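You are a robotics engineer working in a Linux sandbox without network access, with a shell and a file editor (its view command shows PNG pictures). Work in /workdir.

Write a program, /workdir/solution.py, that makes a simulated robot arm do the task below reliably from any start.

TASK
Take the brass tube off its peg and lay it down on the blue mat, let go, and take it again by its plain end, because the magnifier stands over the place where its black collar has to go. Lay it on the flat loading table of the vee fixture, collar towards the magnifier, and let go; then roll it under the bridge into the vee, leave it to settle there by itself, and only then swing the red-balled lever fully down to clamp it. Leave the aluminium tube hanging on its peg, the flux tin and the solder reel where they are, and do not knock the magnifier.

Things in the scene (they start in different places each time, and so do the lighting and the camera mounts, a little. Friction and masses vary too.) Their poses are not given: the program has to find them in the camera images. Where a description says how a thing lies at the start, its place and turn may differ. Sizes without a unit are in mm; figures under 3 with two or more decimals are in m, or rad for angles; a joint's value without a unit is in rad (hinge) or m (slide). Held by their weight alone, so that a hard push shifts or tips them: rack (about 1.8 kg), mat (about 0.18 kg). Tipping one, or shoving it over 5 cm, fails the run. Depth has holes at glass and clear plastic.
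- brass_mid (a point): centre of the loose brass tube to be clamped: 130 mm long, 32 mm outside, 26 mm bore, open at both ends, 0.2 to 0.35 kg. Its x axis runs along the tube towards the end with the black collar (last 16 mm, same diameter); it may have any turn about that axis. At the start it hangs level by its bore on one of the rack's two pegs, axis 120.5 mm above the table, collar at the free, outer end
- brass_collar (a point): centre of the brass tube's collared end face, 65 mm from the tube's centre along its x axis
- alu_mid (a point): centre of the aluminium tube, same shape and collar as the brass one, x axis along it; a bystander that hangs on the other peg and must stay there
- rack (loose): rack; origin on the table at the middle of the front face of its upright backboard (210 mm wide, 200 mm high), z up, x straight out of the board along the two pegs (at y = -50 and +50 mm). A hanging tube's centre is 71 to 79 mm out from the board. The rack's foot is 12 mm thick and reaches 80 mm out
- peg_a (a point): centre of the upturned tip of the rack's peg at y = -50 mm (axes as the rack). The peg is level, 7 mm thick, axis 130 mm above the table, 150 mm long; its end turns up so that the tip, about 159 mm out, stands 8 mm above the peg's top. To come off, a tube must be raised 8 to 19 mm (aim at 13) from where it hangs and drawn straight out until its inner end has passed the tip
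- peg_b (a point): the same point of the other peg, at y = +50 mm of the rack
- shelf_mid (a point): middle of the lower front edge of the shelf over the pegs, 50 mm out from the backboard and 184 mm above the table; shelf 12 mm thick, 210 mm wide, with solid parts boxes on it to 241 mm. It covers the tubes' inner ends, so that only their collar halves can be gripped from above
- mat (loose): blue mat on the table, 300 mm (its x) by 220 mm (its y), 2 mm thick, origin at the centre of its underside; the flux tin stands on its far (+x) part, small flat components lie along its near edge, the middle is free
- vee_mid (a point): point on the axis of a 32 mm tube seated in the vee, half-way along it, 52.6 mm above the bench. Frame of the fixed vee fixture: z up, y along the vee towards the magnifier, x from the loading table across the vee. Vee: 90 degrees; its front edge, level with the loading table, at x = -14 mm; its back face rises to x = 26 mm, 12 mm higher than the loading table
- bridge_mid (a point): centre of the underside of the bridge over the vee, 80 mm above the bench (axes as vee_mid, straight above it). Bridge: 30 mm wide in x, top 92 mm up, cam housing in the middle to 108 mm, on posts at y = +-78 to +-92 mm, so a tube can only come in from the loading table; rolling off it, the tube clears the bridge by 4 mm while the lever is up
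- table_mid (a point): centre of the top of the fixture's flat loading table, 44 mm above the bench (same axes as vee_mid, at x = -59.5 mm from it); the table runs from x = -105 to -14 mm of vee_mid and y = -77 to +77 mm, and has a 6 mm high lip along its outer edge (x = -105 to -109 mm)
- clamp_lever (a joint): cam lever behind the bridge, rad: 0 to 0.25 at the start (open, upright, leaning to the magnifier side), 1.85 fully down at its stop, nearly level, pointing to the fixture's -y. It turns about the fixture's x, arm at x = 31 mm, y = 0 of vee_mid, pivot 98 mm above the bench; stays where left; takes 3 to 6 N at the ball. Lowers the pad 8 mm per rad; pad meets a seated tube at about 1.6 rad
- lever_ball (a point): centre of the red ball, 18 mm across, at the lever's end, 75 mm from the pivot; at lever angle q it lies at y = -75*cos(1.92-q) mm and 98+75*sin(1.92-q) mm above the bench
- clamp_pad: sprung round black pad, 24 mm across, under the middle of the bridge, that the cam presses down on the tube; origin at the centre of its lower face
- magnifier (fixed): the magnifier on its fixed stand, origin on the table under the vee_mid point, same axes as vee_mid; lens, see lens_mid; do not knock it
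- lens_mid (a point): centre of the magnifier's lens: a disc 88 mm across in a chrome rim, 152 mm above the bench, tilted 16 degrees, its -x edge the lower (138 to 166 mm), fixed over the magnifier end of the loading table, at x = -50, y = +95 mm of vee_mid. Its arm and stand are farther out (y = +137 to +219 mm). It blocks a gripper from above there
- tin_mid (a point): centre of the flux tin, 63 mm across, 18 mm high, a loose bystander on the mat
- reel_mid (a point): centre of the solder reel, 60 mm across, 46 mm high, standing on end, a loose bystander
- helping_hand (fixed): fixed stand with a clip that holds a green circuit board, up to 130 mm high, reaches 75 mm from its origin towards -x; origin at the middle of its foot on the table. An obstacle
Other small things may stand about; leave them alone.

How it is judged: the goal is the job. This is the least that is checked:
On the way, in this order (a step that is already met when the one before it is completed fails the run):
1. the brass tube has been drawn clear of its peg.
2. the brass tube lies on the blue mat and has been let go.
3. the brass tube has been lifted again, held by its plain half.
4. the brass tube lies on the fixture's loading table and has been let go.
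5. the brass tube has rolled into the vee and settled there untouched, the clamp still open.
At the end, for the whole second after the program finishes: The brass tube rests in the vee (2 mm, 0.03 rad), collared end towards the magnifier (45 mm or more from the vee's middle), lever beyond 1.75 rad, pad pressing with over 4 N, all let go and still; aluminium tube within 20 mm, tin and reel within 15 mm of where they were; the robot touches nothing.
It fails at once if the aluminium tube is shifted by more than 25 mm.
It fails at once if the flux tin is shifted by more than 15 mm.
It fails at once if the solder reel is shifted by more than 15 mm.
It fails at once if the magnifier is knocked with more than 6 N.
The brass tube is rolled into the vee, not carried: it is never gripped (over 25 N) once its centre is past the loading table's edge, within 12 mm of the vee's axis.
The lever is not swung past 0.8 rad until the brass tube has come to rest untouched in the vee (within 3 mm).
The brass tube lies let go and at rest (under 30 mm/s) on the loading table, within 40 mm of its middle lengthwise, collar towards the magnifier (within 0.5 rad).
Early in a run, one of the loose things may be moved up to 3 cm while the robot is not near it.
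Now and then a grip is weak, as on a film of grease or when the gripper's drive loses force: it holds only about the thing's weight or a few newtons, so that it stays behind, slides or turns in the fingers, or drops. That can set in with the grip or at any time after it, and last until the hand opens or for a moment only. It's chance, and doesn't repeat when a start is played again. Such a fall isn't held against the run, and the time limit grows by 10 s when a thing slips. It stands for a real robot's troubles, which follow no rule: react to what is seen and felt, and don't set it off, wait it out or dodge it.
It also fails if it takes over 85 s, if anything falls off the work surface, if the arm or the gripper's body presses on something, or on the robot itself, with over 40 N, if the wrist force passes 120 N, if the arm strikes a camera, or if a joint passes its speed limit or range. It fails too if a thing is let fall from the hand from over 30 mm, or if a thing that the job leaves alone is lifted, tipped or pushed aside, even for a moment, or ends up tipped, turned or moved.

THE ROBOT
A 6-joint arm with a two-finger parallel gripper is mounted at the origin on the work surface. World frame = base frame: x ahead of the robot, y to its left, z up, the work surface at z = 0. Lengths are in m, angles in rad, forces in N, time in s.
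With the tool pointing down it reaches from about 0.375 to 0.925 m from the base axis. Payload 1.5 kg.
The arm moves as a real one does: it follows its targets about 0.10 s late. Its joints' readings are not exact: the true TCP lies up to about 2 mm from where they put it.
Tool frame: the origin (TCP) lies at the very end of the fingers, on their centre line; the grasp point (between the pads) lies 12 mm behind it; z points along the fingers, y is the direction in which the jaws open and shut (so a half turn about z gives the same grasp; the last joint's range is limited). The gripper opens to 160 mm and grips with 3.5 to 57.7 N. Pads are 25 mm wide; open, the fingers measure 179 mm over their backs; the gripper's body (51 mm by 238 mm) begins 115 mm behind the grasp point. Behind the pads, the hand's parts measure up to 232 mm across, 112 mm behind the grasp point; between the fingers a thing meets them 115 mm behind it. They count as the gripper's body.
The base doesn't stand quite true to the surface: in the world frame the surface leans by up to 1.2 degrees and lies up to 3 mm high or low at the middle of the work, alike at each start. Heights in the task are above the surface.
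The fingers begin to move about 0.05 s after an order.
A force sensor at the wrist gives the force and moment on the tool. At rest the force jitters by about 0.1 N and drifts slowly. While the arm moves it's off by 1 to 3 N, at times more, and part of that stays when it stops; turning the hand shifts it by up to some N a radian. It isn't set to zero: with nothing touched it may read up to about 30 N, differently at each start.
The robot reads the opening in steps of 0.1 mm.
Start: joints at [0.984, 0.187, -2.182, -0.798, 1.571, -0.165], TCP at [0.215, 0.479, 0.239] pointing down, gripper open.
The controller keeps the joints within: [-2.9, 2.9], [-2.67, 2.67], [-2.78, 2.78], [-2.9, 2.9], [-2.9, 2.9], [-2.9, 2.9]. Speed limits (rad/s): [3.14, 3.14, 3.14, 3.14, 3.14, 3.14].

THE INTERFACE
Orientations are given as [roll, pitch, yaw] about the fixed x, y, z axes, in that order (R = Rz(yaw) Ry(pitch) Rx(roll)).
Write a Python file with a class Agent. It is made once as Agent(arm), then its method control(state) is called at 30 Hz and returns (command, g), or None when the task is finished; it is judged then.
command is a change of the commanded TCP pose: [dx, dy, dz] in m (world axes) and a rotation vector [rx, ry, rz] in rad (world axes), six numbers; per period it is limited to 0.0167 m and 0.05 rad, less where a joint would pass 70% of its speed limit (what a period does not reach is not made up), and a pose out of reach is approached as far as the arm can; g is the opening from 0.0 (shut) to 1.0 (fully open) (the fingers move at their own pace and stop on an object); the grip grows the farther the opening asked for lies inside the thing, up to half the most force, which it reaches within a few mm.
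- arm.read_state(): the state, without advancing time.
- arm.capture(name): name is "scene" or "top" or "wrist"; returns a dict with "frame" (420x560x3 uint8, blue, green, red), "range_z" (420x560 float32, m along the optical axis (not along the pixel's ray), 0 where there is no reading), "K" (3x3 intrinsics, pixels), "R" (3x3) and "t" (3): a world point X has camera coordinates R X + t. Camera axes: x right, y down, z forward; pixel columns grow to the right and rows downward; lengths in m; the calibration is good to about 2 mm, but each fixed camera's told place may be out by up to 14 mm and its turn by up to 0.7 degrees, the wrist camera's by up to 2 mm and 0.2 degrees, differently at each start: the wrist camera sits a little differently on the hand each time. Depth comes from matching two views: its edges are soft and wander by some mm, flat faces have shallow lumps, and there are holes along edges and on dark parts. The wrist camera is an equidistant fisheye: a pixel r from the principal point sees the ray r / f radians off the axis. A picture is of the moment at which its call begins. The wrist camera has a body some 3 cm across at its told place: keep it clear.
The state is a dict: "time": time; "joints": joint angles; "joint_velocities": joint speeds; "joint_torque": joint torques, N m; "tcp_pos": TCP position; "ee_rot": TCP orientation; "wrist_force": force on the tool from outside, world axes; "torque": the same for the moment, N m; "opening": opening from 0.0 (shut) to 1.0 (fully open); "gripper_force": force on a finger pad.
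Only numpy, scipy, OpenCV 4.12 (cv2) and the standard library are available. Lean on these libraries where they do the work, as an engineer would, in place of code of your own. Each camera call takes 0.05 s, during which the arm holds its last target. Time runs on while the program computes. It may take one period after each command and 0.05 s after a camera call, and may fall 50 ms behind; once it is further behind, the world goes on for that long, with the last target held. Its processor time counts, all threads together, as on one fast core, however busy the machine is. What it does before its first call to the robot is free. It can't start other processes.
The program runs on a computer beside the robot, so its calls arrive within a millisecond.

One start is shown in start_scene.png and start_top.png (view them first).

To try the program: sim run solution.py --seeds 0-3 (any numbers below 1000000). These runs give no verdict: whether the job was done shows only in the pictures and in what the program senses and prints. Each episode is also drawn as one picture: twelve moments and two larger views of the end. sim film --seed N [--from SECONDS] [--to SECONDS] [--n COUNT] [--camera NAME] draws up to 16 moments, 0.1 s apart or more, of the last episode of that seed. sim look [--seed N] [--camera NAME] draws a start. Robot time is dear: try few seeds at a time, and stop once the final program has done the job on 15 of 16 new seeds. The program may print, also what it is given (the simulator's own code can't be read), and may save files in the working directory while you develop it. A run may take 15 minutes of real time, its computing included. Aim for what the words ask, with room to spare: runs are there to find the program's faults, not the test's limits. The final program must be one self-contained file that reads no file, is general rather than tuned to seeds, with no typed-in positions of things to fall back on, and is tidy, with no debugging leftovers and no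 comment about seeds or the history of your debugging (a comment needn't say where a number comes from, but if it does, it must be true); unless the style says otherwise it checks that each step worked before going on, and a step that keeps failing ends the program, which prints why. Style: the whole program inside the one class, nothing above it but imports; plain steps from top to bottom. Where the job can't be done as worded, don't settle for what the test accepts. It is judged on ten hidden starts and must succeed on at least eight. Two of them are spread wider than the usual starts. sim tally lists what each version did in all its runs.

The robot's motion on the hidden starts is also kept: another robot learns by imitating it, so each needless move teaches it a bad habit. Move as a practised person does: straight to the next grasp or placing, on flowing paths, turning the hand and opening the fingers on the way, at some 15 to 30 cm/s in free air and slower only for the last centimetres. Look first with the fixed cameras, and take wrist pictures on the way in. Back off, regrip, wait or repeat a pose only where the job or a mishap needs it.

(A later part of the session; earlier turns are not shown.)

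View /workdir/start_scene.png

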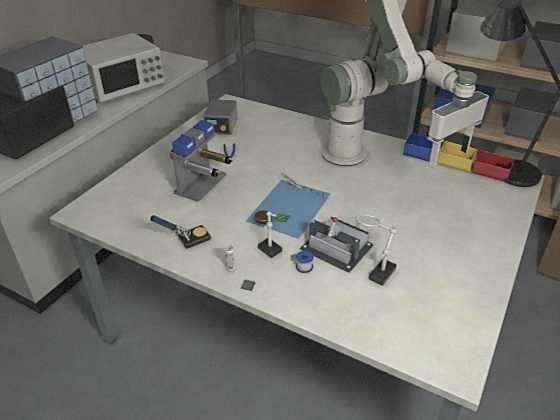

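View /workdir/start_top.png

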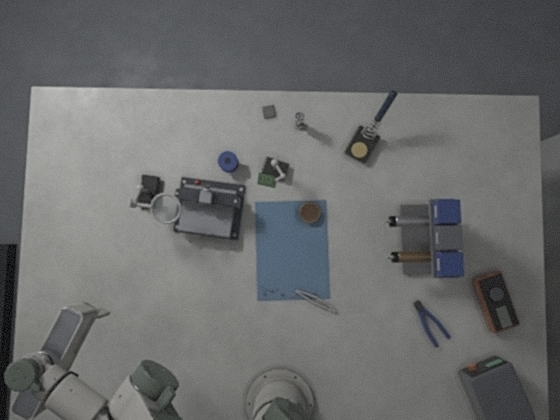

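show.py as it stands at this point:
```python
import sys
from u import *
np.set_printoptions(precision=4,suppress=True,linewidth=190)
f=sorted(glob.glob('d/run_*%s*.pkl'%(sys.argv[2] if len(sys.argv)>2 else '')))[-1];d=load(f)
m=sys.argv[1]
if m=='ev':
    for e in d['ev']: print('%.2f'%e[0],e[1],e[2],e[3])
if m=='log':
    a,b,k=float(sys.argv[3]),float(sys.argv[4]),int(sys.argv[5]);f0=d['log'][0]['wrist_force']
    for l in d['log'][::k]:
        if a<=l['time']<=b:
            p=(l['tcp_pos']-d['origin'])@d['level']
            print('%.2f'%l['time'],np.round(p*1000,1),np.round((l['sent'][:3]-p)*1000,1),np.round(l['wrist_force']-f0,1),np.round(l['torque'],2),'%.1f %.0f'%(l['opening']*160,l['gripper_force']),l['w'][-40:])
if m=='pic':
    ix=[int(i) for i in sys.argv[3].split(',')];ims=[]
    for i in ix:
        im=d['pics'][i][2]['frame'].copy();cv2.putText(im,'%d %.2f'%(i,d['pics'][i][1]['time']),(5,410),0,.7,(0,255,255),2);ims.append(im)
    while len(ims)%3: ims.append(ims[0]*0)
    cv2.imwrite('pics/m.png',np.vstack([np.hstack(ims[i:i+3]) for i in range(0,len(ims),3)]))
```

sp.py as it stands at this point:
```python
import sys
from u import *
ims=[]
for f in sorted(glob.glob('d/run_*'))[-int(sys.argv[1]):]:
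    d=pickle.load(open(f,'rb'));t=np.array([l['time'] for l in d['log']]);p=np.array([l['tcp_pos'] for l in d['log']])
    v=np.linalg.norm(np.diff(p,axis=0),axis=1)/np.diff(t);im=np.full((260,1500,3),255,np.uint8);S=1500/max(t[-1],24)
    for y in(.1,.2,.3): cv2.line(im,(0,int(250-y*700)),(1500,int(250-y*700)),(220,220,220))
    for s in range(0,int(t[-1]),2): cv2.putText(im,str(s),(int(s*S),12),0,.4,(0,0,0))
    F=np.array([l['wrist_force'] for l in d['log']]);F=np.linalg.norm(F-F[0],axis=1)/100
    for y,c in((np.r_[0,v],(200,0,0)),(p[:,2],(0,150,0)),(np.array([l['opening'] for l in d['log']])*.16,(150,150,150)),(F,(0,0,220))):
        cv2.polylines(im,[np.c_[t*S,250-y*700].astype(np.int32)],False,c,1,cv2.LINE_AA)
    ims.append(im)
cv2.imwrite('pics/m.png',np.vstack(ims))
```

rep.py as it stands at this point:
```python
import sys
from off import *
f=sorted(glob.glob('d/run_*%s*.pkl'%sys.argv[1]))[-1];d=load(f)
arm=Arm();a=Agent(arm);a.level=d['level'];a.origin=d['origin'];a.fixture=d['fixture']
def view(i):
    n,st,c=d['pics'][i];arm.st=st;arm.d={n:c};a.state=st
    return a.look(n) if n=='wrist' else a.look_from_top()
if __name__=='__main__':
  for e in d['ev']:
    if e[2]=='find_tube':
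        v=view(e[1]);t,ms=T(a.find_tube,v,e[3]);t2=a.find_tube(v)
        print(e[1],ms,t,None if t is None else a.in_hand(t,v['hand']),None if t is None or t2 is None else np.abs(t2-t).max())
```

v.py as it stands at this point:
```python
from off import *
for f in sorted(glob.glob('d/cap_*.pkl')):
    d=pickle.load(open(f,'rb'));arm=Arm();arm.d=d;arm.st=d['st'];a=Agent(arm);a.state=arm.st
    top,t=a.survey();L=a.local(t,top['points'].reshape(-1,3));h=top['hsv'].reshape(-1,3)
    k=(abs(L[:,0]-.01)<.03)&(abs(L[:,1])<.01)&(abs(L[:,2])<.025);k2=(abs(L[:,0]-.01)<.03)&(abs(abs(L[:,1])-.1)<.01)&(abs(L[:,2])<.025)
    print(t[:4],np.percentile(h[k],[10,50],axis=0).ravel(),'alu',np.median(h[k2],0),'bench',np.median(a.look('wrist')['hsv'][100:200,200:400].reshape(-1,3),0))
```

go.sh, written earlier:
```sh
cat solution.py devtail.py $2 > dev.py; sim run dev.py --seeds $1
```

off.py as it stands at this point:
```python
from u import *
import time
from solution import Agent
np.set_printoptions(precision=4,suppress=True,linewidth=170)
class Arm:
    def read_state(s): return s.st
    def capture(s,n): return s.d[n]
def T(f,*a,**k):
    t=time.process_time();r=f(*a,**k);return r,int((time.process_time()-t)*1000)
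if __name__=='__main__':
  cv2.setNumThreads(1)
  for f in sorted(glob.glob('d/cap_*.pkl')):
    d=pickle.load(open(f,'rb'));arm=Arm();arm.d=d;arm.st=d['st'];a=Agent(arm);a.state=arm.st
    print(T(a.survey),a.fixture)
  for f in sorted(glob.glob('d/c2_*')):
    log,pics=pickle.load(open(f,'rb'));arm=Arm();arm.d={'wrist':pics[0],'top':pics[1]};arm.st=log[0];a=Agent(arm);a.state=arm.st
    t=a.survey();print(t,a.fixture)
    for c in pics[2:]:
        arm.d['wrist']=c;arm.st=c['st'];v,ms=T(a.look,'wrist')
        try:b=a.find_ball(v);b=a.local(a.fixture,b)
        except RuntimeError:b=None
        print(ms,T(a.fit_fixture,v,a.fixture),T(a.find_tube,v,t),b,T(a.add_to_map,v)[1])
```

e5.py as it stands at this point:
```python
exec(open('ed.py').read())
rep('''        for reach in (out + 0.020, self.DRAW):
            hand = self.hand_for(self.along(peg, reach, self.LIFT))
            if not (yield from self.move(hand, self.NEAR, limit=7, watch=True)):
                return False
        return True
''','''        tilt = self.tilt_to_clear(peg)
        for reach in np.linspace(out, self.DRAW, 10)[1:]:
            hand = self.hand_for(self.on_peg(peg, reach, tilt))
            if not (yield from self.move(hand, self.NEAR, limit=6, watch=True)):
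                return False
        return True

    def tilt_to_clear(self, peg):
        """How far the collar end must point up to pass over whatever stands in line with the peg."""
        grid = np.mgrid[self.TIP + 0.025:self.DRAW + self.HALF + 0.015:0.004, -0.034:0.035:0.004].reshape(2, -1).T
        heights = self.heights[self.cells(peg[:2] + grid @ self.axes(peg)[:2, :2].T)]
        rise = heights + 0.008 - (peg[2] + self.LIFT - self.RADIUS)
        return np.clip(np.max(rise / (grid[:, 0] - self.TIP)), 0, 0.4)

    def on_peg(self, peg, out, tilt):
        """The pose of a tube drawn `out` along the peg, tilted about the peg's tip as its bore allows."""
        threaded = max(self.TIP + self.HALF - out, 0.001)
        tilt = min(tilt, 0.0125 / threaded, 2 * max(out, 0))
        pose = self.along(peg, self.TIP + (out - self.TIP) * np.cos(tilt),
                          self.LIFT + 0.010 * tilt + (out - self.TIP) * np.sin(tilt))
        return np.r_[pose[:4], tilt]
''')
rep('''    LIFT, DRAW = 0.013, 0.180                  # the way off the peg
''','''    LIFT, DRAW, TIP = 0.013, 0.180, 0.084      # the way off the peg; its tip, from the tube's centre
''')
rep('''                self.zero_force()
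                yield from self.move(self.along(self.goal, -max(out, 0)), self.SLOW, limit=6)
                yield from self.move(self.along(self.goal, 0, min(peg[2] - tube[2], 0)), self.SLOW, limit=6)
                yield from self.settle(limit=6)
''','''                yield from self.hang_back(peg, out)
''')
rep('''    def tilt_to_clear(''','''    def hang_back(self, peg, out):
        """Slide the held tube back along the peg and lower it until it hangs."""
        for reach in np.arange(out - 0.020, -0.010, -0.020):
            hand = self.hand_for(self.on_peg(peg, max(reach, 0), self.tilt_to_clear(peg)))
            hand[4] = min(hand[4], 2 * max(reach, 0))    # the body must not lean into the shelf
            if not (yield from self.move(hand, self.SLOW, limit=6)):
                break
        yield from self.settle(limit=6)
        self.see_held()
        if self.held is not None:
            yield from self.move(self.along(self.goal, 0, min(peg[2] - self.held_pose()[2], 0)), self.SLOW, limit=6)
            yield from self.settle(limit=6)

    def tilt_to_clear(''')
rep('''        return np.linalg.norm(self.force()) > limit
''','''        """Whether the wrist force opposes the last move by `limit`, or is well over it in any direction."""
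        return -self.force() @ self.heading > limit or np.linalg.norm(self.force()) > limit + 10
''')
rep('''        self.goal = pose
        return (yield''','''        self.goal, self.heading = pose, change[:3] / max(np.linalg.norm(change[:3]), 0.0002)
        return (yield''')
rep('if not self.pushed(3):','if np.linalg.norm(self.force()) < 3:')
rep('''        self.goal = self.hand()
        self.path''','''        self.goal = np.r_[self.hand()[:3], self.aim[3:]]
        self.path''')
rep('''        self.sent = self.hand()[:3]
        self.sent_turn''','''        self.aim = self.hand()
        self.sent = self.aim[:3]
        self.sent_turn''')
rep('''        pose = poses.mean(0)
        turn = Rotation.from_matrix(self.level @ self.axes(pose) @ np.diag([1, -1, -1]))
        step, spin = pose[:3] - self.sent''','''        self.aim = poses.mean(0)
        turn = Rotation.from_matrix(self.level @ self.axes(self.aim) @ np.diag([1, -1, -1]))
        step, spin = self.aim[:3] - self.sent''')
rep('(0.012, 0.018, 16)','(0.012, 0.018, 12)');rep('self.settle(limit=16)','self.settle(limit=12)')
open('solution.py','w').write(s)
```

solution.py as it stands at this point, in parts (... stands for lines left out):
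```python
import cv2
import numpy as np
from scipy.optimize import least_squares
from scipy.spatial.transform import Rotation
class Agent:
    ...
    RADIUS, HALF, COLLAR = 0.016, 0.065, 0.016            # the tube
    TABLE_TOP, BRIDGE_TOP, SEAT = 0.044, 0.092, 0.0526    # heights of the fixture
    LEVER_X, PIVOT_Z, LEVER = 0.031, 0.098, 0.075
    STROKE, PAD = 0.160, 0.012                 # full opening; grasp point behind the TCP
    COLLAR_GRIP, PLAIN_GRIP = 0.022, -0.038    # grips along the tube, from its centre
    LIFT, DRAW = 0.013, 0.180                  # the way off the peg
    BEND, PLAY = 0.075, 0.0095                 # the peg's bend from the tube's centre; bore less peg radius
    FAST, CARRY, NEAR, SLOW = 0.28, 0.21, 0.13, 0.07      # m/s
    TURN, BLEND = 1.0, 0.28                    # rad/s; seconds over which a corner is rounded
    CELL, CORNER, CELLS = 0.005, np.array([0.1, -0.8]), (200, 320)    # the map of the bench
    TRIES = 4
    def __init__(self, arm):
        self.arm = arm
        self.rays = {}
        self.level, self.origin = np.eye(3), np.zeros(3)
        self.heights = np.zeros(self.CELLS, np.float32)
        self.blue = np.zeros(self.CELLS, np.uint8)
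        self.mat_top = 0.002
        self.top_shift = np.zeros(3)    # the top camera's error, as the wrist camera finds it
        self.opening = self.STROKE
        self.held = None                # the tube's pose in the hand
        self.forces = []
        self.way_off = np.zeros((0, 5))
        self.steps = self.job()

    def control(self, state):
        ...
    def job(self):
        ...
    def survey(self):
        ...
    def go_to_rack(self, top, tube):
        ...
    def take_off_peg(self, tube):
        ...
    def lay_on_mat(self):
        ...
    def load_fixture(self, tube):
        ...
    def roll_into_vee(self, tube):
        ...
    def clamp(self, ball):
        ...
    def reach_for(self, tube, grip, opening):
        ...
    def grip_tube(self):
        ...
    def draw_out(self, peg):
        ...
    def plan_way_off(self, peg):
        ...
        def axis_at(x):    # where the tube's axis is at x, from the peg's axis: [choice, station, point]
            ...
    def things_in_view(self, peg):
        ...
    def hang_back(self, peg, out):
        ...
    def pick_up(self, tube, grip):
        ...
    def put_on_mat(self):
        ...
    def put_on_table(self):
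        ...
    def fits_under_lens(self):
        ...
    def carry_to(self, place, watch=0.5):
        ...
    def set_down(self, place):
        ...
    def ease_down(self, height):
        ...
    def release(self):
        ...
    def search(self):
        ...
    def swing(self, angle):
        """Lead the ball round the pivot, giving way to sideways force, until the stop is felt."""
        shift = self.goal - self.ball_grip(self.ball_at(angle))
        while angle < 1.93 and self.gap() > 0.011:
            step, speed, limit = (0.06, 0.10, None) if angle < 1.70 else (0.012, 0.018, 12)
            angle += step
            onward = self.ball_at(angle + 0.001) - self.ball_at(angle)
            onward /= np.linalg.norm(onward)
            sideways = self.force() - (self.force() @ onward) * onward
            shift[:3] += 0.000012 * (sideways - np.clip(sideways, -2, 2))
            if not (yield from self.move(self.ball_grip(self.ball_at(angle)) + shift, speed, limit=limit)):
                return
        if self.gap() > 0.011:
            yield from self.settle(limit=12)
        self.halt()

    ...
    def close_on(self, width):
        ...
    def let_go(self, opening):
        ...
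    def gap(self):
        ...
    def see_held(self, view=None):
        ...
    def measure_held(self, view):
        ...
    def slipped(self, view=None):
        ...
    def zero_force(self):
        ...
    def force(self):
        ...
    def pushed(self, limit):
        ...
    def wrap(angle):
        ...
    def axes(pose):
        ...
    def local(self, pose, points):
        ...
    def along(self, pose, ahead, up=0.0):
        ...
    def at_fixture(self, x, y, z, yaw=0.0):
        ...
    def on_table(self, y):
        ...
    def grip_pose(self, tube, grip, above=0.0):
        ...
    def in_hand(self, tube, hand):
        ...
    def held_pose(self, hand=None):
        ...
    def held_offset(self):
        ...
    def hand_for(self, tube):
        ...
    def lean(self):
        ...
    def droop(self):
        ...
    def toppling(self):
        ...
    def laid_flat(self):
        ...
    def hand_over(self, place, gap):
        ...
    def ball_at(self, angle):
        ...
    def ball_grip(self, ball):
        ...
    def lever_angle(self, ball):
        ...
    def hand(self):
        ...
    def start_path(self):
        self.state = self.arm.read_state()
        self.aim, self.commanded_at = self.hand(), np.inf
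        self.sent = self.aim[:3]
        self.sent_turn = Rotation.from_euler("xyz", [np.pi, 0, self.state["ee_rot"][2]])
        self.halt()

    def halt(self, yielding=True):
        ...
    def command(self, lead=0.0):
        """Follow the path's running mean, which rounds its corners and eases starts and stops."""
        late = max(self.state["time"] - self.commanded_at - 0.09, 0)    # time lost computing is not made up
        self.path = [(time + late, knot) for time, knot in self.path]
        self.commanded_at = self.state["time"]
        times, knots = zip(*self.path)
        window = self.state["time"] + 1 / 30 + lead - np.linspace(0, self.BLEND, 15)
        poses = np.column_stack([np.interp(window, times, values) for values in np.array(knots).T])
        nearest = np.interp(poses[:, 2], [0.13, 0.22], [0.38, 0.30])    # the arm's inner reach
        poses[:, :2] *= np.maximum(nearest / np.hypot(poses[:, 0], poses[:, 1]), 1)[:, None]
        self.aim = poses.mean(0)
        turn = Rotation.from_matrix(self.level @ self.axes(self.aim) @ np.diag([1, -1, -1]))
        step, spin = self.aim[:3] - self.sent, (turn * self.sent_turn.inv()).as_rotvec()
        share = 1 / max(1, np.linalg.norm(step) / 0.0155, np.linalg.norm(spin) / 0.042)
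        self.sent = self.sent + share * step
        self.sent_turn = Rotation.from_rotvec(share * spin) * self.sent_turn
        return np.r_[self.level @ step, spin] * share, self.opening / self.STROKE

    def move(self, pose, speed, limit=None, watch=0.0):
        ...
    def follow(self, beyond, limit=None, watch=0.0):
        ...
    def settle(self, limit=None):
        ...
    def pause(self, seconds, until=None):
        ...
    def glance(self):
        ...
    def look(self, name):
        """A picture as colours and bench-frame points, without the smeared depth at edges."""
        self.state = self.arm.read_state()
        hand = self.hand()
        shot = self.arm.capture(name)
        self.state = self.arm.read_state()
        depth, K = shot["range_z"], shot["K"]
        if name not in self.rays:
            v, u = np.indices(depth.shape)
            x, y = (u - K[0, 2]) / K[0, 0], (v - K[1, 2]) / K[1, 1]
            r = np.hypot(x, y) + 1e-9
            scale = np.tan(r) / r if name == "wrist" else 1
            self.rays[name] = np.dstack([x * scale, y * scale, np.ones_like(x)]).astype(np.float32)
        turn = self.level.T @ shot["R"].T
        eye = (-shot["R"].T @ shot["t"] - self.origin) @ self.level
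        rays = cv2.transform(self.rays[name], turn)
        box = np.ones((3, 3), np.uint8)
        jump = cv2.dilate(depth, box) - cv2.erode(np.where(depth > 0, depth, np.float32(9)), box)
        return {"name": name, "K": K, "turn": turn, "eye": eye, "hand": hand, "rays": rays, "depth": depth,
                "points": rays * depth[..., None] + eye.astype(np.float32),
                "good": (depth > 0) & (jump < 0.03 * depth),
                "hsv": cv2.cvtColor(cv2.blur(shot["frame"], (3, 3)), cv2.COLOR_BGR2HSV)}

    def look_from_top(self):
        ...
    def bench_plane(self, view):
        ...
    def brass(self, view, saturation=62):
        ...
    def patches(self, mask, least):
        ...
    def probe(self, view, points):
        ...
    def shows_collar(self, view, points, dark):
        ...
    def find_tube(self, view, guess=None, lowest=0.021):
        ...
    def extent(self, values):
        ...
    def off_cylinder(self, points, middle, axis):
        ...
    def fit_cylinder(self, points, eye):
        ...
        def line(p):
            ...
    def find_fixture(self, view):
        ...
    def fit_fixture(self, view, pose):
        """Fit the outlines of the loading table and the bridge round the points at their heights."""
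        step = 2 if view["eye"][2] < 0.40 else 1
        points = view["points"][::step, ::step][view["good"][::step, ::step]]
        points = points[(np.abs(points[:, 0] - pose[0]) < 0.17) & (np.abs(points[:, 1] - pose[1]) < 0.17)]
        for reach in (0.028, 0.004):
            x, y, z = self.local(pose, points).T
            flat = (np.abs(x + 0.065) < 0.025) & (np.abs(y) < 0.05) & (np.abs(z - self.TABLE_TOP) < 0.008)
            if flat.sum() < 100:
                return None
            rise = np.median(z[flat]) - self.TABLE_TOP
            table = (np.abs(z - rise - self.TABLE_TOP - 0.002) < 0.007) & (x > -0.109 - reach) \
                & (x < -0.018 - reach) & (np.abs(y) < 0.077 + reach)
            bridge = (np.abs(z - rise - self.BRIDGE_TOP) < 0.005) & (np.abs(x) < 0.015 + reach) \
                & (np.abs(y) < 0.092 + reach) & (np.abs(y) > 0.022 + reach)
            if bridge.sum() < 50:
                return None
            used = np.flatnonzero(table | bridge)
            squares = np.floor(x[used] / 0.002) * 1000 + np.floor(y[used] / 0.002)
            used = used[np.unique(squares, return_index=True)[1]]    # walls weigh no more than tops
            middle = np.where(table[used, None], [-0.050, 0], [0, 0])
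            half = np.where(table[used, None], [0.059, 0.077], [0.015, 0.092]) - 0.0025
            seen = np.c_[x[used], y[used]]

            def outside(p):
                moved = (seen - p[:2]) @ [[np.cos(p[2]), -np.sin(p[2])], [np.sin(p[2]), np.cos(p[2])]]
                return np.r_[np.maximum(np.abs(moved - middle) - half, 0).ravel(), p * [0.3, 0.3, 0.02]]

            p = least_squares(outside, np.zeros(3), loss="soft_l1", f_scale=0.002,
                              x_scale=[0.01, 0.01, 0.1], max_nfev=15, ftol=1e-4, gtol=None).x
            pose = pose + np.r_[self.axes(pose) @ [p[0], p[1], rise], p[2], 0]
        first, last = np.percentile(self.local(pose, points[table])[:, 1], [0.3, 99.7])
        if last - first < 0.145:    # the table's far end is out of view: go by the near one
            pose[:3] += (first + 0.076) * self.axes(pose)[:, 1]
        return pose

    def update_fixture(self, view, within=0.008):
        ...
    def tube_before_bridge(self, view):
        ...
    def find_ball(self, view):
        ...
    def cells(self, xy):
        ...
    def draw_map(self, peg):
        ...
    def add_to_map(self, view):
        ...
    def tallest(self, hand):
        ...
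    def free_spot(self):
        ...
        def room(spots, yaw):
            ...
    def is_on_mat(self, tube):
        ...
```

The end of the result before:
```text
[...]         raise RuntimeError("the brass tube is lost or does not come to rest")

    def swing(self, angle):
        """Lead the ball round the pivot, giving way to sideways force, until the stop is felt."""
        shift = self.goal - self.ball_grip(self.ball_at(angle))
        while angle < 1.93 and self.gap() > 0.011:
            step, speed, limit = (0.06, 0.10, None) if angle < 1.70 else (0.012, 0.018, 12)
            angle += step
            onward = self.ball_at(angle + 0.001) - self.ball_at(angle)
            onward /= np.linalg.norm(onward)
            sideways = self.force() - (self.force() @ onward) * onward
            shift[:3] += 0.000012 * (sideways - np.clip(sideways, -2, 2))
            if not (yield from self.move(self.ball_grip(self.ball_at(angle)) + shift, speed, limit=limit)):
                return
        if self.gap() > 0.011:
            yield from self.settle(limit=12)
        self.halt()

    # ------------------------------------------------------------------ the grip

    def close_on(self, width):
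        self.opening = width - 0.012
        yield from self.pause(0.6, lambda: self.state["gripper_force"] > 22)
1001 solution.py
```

```bash
cd /workdir; sed -i 's/(0.06, 0.10, None) if angle/(0.06, 0.10, 35) if angle/' solution.py; cat >> fault.py <<'E'
_ft=Agent.find_tube
def find_tube(s,view,guess=None,**k):
    if s.FAULT and s.FAULT[1]==0.31 and view['name']=='wrist' and guess is None: return None
    return _ft(s,view,guess,**k)
Agent.find_tube=find_tube
E
cd tok; touch lay_on_mat+0.31+drop draw_out+1.6+weak draw_out+0.2+weak put_on_table+1.3+drop; cd ..;  rm d/run_* d/pic_*; sh go.sh 23-26 fault.py
```

```text
seed 23: ran (33.95 s, 0.13 s of it while the program computed)
  peaks (forces smoothed over 0.04 s; joint_speed as a share of its limit): {'wrist_N': 26.34, 'joint_speed': 0.37}
  printed:
    FAULT ('lay_on_mat', 0.31, 'drop')
    inject at 6.92
    The tube does not lie on the mat.
    Done: the brass tube is clamped in the vee.
    /workdir/d/run_220304793.pkl fix [ 0.4632  0.2255 -0.0009  0.1967  0.    ] take_off_peg 3.3 lay_on_mat 6.6 load_fixture 20.2 roll_into_vee 24.9 clamp 27.8
seed 24: ran (23.26 s, 0.12 s of it while the program computed)
  peaks (forces smoothed over 0.04 s; joint_speed as a share of its limit): {'wrist_N': 24.32, 'joint_speed': 0.43}
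  printed:
    FAULT ('draw_out', 1.6, 'weak')
    inject at 6.11
    Done: the brass tube is clamped in the vee.
    /workdir/d/run_220288763.pkl fix [ 0.4805  0.3364  0.0004 -0.1899  0.    ] take_off_peg 3.0 lay_on_mat 6.4 load_fixture 8.7 roll_into_vee 14.1 clamp 17.1
seed 25: ran (27.44 s, 0.23 s of it while the program computed)
  peaks (forces smoothed over 0.04 s; joint_speed as a share of its limit): {'wrist_N': 29.03, 'joint_speed': 0.37}
  printed:
    FAULT ('put_on_table', 1.3, 'drop')
    inject at 11.88
    The grip on the plain half did not hold.
    Done: the brass tube is clamped in the vee.
    /workdir/d/run_220298151.pkl fix [0.5122 0.1806 0.0006 0.0111 0.    ] take_off_peg 3.6 lay_on_mat 6.9 load_fixture 9.0 roll_into_vee 18.3 clamp 21.2
seed 26: ran (24.62 s)
  peaks (forces smoothed over 0.04 s; joint_speed as a share of its limit): {'wrist_N': 20.9, 'joint_speed': 0.36}
  printed:
    FAULT ('draw_out', 0.2, 'weak')
    inject at 4.77
    The grip at the peg did not hold.
    Done: the brass tube is clamped in the vee.
    /workdir/d/run_220323638.pkl fix [0.5701 0.2627 0.0012 0.1979 0.    ] take_off_peg 3.1 lay_on_mat 8.7 load_fixture 11.0 roll_into_vee 15.5 clamp 18.4
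seed 23 drawn, picture: /workdir/pics/film_51_23.png
seed 24 drawn, picture: /workdir/pics/film_51_24.png
seed 25 drawn, picture: /workdir/pics/film_51_25.png
seed 26 drawn, picture: /workdir/pics/film_51_26.png
4 run
```

```bash
cd /workdir; python3 show.py ev 304793 | sed -n '14,36p'; echo; python3 show.py ev 298151 | sed -n '28,52p'; python3 sp.py 4; sim film --seed 25 --from 11.6 --to 18.5 --n 12 --camera top
```

View /workdir/pics/m.png

```text
6.37 8 measure_held [-0.0221 -0.0001  0.0105 -0.0012  0.0085]
6.68 9 find_tube [ 0.5765 -0.1308  0.1317  1.4225 -0.0012]
6.68 9 measure_held [-0.0219 -0.0002  0.0104 -0.0021  0.0086]
6.68 9 free_spot [ 0.5575 -0.1125  0.0166  1.5947  0.    ]
7.07 10 find_tube [ 0.5798 -0.096   0.1105  1.4616  0.0098]
7.07 10 measure_held [-0.0212  0.0002  0.0025  0.      0.0189]
7.07 10 halt [ 0.5735 -0.0782  0.0859  1.4971 -0.0049]
7.52 11 measure_held None
9.40 14 find_tube None
9.83 16 find_tube None
12.57 18 find_tube [ 0.5373 -0.0799  0.0167  1.4707 -0.0101]
13.00 20 find_tube [ 0.5396 -0.0796  0.0173  1.4246  0.0185]
16.05 21 find_tube [ 0.5475 -0.0702  0.0168  1.4814  0.0041]
17.13 22 find_tube [ 0.5478 -0.0707  0.0164  1.4851  0.0012]
18.22 23 find_tube [ 0.5482 -0.0705  0.0161  1.4855  0.0033]
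18.22 23 measure_held [ 0.0004 -0.0002  0.0106  0.0002  0.0034]
18.22 23 free_spot [ 0.4925 -0.1175  0.0166  1.6265  0.    ]
18.70 24 find_tube [ 0.5389 -0.0801  0.0467  1.5203  0.003 ]
18.70 24 measure_held [ 0.0004 -0.0002  0.0106  0.0008  0.0043]
19.87 24 halt [ 0.4933 -0.1186  0.0049  1.6257  0.    ]
19.92 25 find_tube [ 0.4935 -0.1181  0.0155  1.6241  0.0049]
19.92 25 measure_held [ 0.0004 -0.0003  0.0106 -0.0017  0.0065]
20.30 26 find_tube [ 0.4952 -0.1188  0.0156  1.6283  0.0031]

11.22 15 measure_held [ 0.0382  0.0012  0.0101 -0.0062 -0.0027]
11.84 16 find_tube [ 0.4581 -0.0071  0.0798  1.5675 -0.0041]
11.84 16 measure_held [ 0.0381  0.0012  0.0101 -0.0015 -0.0042]
12.03 17 find_tube [ 0.4568  0.0262  0.077   1.5662 -0.0311]
12.03 17 measure_held [ 0.0347  0.0018  0.0009 -0.0062 -0.0303]
12.03 17 halt [0.4569 0.016  0.0776 1.5763 0.    ]
12.47 18 measure_held None
13.39 19 find_tube [0.4534 0.0326 0.0208 1.5629 0.0737]
13.74 20 find_tube [0.4528 0.0329 0.0209 1.5656 0.0731]
14.32 21 find_tube [0.4532 0.0325 0.0206 1.5646 0.0746]
15.38 22 find_tube [0.4528 0.0319 0.0201 1.5583 0.07  ]
15.38 22 measure_held [ 0.0377  0.0011  0.0127 -0.0064  0.0704]
15.99 23 find_tube [0.453  0.0392 0.0855 1.5559 0.0662]
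15.99 23 measure_held [ 0.038   0.0012  0.0124 -0.0065  0.0681]
16.18 24 find_tube [0.4518 0.0681 0.0961 1.5648 0.0646]
16.18 24 measure_held [ 0.038   0.0011  0.0124 -0.0023  0.0671]
16.18 24 fit_fixture [0.5104 0.1806 0.0002 0.016  0.    ]
16.56 25 find_tube [0.4517 0.1418 0.095  1.5793 0.0688]
16.56 25 measure_held [ 0.0381  0.001   0.0124 -0.0062  0.0685]
16.56 25 fit_fixture [0.5113 0.1802 0.0001 0.006  0.    ]
17.43 25 halt [0.4568 0.139  0.051  1.583  0.    ]
17.48 26 find_tube [0.4553 0.177  0.0629 1.5758 0.0525]
17.48 26 measure_held [ 0.038   0.0011  0.012  -0.0065  0.053 ]
17.96 27 find_tube [0.4564 0.1773 0.0616 1.5795 0.0324]
17.96 27 measure_held [ 0.0379  0.0012  0.0112 -0.0032  0.0331]
picture: /workdir/pics/part_2_25.png
```

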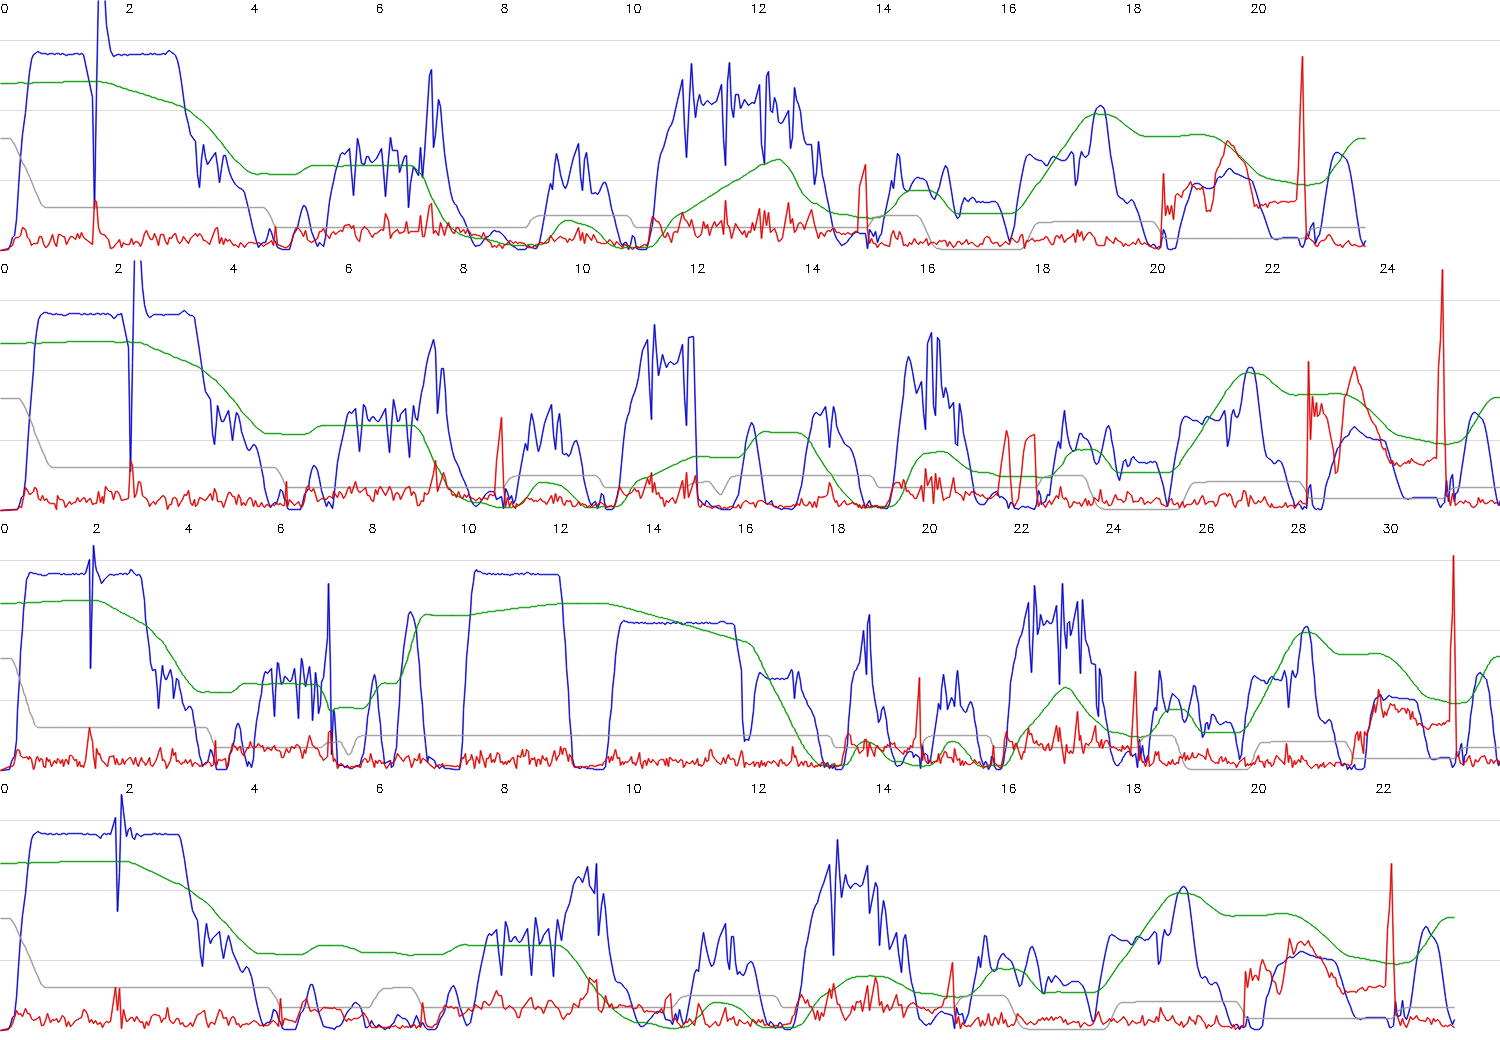

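```bash
cd /workdir; python3 show.py log 298151 22.4 25 2 | cut -c1-100; python3 show.py ev 298151 | tail -5; cat > e12.py <<'E'
exec(open('ed.py').read())
rep('''        self.arm = arm
''','''        cv2.setNumThreads(1)
        self.arm = arm
''')
rep('self.commanded_at - 0.09, 0)','self.commanded_at - 0.04, 0)')
rep('''        self.state = self.arm.read_state()
        depth, K''','''        self.state = self.arm.read_state()
        self.commanded_at += 0.05
        depth, K''')
rep('self.aim, self.commanded_at = self.hand(), np.inf','self.aim = self.hand()')
rep('''        self.forces = []
''','''        self.forces = []
        self.commanded_at = np.inf
''')
rep('''            used = np.flatnonzero(table | bridge)
''','''            inner = (x > -0.103 + reach) & (np.abs(y) < 0.071 - reach)
            used = np.flatnonzero(table & ~inner | bridge)
''')
rep('''    # walls weigh no more than tops
''','''    # walls weigh no more than tops
            used = used[::len(used) // 1200 + 1]
''')
open('solution.py','w').write(s)
E
cat > v.py <<'E'
import sys
from rep import *
cv2.setNumThreads(1)
for e in d['ev']:
  if e[2]=='fit_fixture':
    v,m0=T(view,e[1])
    if v['name']=='top': continue
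    p,ms=T(a.fit_fixture,v,d['fixture']+([.015,-.015,0,.02,0] if e[1]==2 else [.002,.002,0,.01,0]))
    print(e[1],m0,ms,a.local(d['fixture'],p[:3])*1000,round(p[3]-d['fixture'][3],3))
E
for r in 298151 288763; do python3 v.py $r; done; python3 e12.py; echo; for r in 298151 288763 304793 323638; do python3 v.py $r; done
```

```text
22.46 [542.2 195.8 167. ] [ 0.7  0.6 -0.8] [ 0.   0.5 -0.5] [ 0.1   0.01 -0.05] 40.1 0 clamp/settle/
22.52 [542.5 195.9 166.4] [ 0.4  0.6 -0.3] [-0.2 -0.  -0. ] [ 0.1   0.02 -0.05] 40.1 0 clamp/settle/
22.59 [542.9 196.  166.7] [ 0.   0.5 -0.6] [-0.4  0.3  0.9] [ 0.1   0.01 -0.06] 40.1 0 clamp/close_o
22.66 [543.  196.  166.8] [-0.1  0.4 -0.7] [-0.3 -0.1  0.9] [ 0.11  0.   -0.06] 35.6 0 clamp/close_o
22.73 [542.9 196.  166.7] [ 0.   0.5 -0.5] [-0.6 -0.3  0.5] [ 0.1   0.03 -0.06] 24.5 0 clamp/close_o
22.79 [544.6 195.  167.2] [-1.7  1.5 -1.1] [ 8.7 -1.  -4.9] [-0.04 -1.45 -0.06] 16.7 29 clamp/close_
22.86 [544.4 194.9 167.3] [-1.5  0.5 -1. ] [10.8 -0.6 -7.9] [-0.25 -2.44 -0.06] 16.7 29 clamp/swing/
22.93 [544.5 194.9 167.3] [-1.5 -1.9 -0.7] [10.7 -0.1 -8. ] [ 0.2  -2.33 -0.06] 16.7 29 clamp/swing/
22.99 [544.4 194.9 167.3] [-1.3 -5.7 -0.4] [11.4  2.  -9.9] [ 0.47 -2.61 -0.06] 16.7 29 clamp/swing/
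23.06 [544.5 193.5 167.5] [-1.1 -9.7 -0.5] [10.   3.6 -8.4] [ 0.77 -2.26 -0.09] 16.7 29 clamp/swing/
23.12 [544.5 190.5 168. ] [ -1.  -13.2  -1.1] [ 8.7  3.8 -6.2] [ 1.08 -1.82 -0.09] 16.7 29 clamp/swi
23.19 [544.6 186.1 168.4] [ -0.9 -15.5  -2.3] [ 6.1  5.  -3.1] [ 1.4  -1.27 -0.1 ] 16.7 29 clamp/swi
23.26 [544.8 180.6 168.6] [ -0.8 -16.4  -3.8] [1.9 5.  1.3] [ 1.47 -0.38 -0.05] 16.7 29 clamp/swing/
23.32 [545.  174.4 168.3] [ -0.8 -16.5  -5.3] [-3.2  4.5  8. ] [ 1.36  0.85 -0.04] 16.7 29 clamp/swi
23.39 [545.2 167.7 167.4] [ -0.8 -16.   -6.8] [-8.3  2.3 13.5] [ 1.01  1.93 -0.03] 16.7 29 clamp/swi
23.46 [545.3 160.7 165.8] [ -0.8 -15.   -8.2] [-9.3  2.4 14.8] [ 0.67  2.28 -0.01] 16.7 29 clamp/swi
23.52 [545.4 153.5 163.4] [ -0.8 -13.4  -9.1] [-11.    0.1  16.3] [ 0.21  2.64 -0.03] 16.7 29 clamp/
23.59 [545.4 146.3 160.1] [ -0.8 -11.7  -9.8] [-11.   -1.9  16.3] [-0.18  2.64 -0.04] 16.7 29 clamp/
23.66 [545.4 139.9 156.4] [ -0.8 -10.3 -10.4] [-10.2  -2.3  14.3] [-0.39  2.48 -0.05] 16.7 29 clamp/
23.73 [545.4 134.  152.2] [ -0.8  -9.  -10.9] [-10.   -2.2  12.4] [-0.52  2.23 -0.05] 16.7 29 clamp/
23.79 [545.4 128.7 147.7] [ -0.9  -8.  -11.4] [-8.9 -2.7 10.9] [-0.53  1.98 -0.06] 16.7 29 clamp/swi
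23.86 [545.4 124.  142.8] [ -1.  -7. -12.] [-7.8 -2.   9.9] [-0.54  1.75 -0.06] 16.7 29 clamp/swing/
23.93 [545.5 119.7 137.6] [ -1.1  -6.  -12.5] [-7.3 -3.3  9. ] [-0.51  1.55 -0.06] 16.7 29 clamp/swi
23.99 [545.5 116.  132. ] [ -1.3  -5.  -12.8] [-6.5 -3.   7.9] [-0.5   1.37 -0.06] 16.7 29 clamp/swi
24.06 [545.5 112.8 126.2] [ -1.4  -3.7 -11.9] [-5.3 -2.7  6.3] [-0.48  1.18 -0.07] 16.7 29 clamp/swi
24.12 [545.5 110.2 120.4] [ -1.4  -2.4 -10.1] [-3.5 -2.6  6.7] [-0.44  0.86 -0.06] 16.7 29 clamp/swi
24.19 [545.5 108.4 115.5] [-1.5 -1.5 -8. ] [-3.5 -2.4  5. ] [-0.35  0.65 -0.06] 16.7 29 clamp/swing/
24.26 [545.5 107.2 111.7] [-1.6 -0.7 -5.8] [-2.5 -2.   5.4] [-0.26  0.54 -0.07] 16.7 29 clamp/swing/
24.32 [545.5 106.6 109. ] [-1.7 -0.3 -4.3] [-2.8 -2.3  5.2] [-0.22  0.5  -0.07] 16.7 29 clamp/swing/
24.39 [545.6 106.2 107.5] [-1.7 -0.2 -4. ] [-3.1 -2.2  5.3] [-0.24  0.59 -0.07] 16.7 29 clamp/swing/
24.46 [545.6 106.  106.4] [-1.7 -0.1 -4.1] [-3.  -2.   5.6] [-0.27  0.72 -0.06] 16.7 29 clamp/swing/
24.52 [545.6 105.8 105.4] [-1.8 -0.1 -4.2] [-2.9 -2.2  5.6] [-0.28  0.75 -0.06] 16.7 29 clamp/swing/
24.59 [545.6 105.6 104.2] [-1.8 -0.1 -4.3] [-2.7 -2.   6. ] [-0.3   0.77 -0.07] 16.7 29 clamp/swing/
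24.66 [545.6 105.5 103.1] [-1.8 -0.  -4.3] [-3.1 -2.   5.5] [-0.33  0.77 -0.06] 16.7 29 clamp/swing/
24.73 [545.6 105.3 101.9] [-1.8  0.1 -4.3] [-3.2 -1.9  5.4] [-0.34  0.76 -0.06] 16.7 29 clamp/swing/
24.79 [545.6 105.2 100.7] [-1.8  0.1 -4.3] [-3.  -1.7  5.9] [-0.35  0.76 -0.07] 16.7 29 clamp/swing/
24.86 [545.6 105.   99.5] [-1.9  0.2 -4.3] [-3.3 -2.1  5.8] [-0.37  0.75 -0.06] 16.7 29 clamp/swing/
24.93 [545.6 104.9  98.3] [-1.9  0.2 -4.3] [-3.4 -2.5  6.1] [-0.38  0.76 -0.06] 16.7 29 clamp/swing/
24.99 [545.6 104.8  97.1] [-1.9  0.3 -4.3] [-3.5 -2.   6.1] [-0.4   0.77 -0.06] 16.7 29 clamp/swing/
21.26 29 tube_before_bridge -0.0007663809321139317
21.26 29 find_ball (array([0.0308, 0.0156, 0.1717]), np.float64(0.140995527308583))
25.06 29 halt [0.5459 0.1049 0.0968 1.5819 0.    ]
25.06 29 halt [0.5459 0.1049 0.0968 1.5819 0.    ]
26.14 30 find_ball (array([ 0.0304, -0.0757,  0.1045]), np.float64(1.8347025717173082))
2 29 26 [-2.5998  0.4378  0.5246] -0.003
24 6 18 [-1.5849 -0.083  -0.3984] 0.003
25 5 14 [-0.8516 -0.2456 -0.5555] -0.005
29 5 13 [0.0262 0.0871 0.0017] 0.001
2 18 27 [-3.0211  0.2895  0.119 ] -0.005
20 6 15 [-1.3439  0.2402 -0.2362] -0.004
21 5 14 [-1.2253  0.6031 -0.5402] -0.003
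24 6 12 [-0.0054  0.0232 -0.0006] 0.0

2 18 22 [-2.5227  0.573   0.5244] -0.002
24 6 16 [-1.5849 -0.083  -0.3984] 0.003
25 6 11 [-0.8807 -0.5905 -0.5509] -0.006
29 5 10 [0.0589 0.0053 0.0001] 0.0
2 18 21 [-3.0689 -0.0367  0.1142] -0.005
20 6 11 [-1.314  -0.0909 -0.2348] -0.005
21 7 18 [-1.2324  0.6115 -0.5453] -0.003
24 9 17 [-0.0054  0.0232 -0.0006] 0.0
2 20 25 [-2.3494  1.1227  0.2552] 0.002
31 7 14 [-0.6243  1.8234 -0.5382] -0.003
32 8 14 [-0.8447  0.8278 -0.7768] -0.003
35 7 13 [-0.0772 -0.0771  0.0001] -0.001
2 21 23 [-1.8641  0.6173 -0.5718] -0.004
23 6 15 [-0.1164  1.0572 -0.5373] 0.0
24 6 12 [ 0.0058  0.3751 -0.3809] -0.0
27 6 9 [-0.0433 -0.0366  0.0012] -0.001
```

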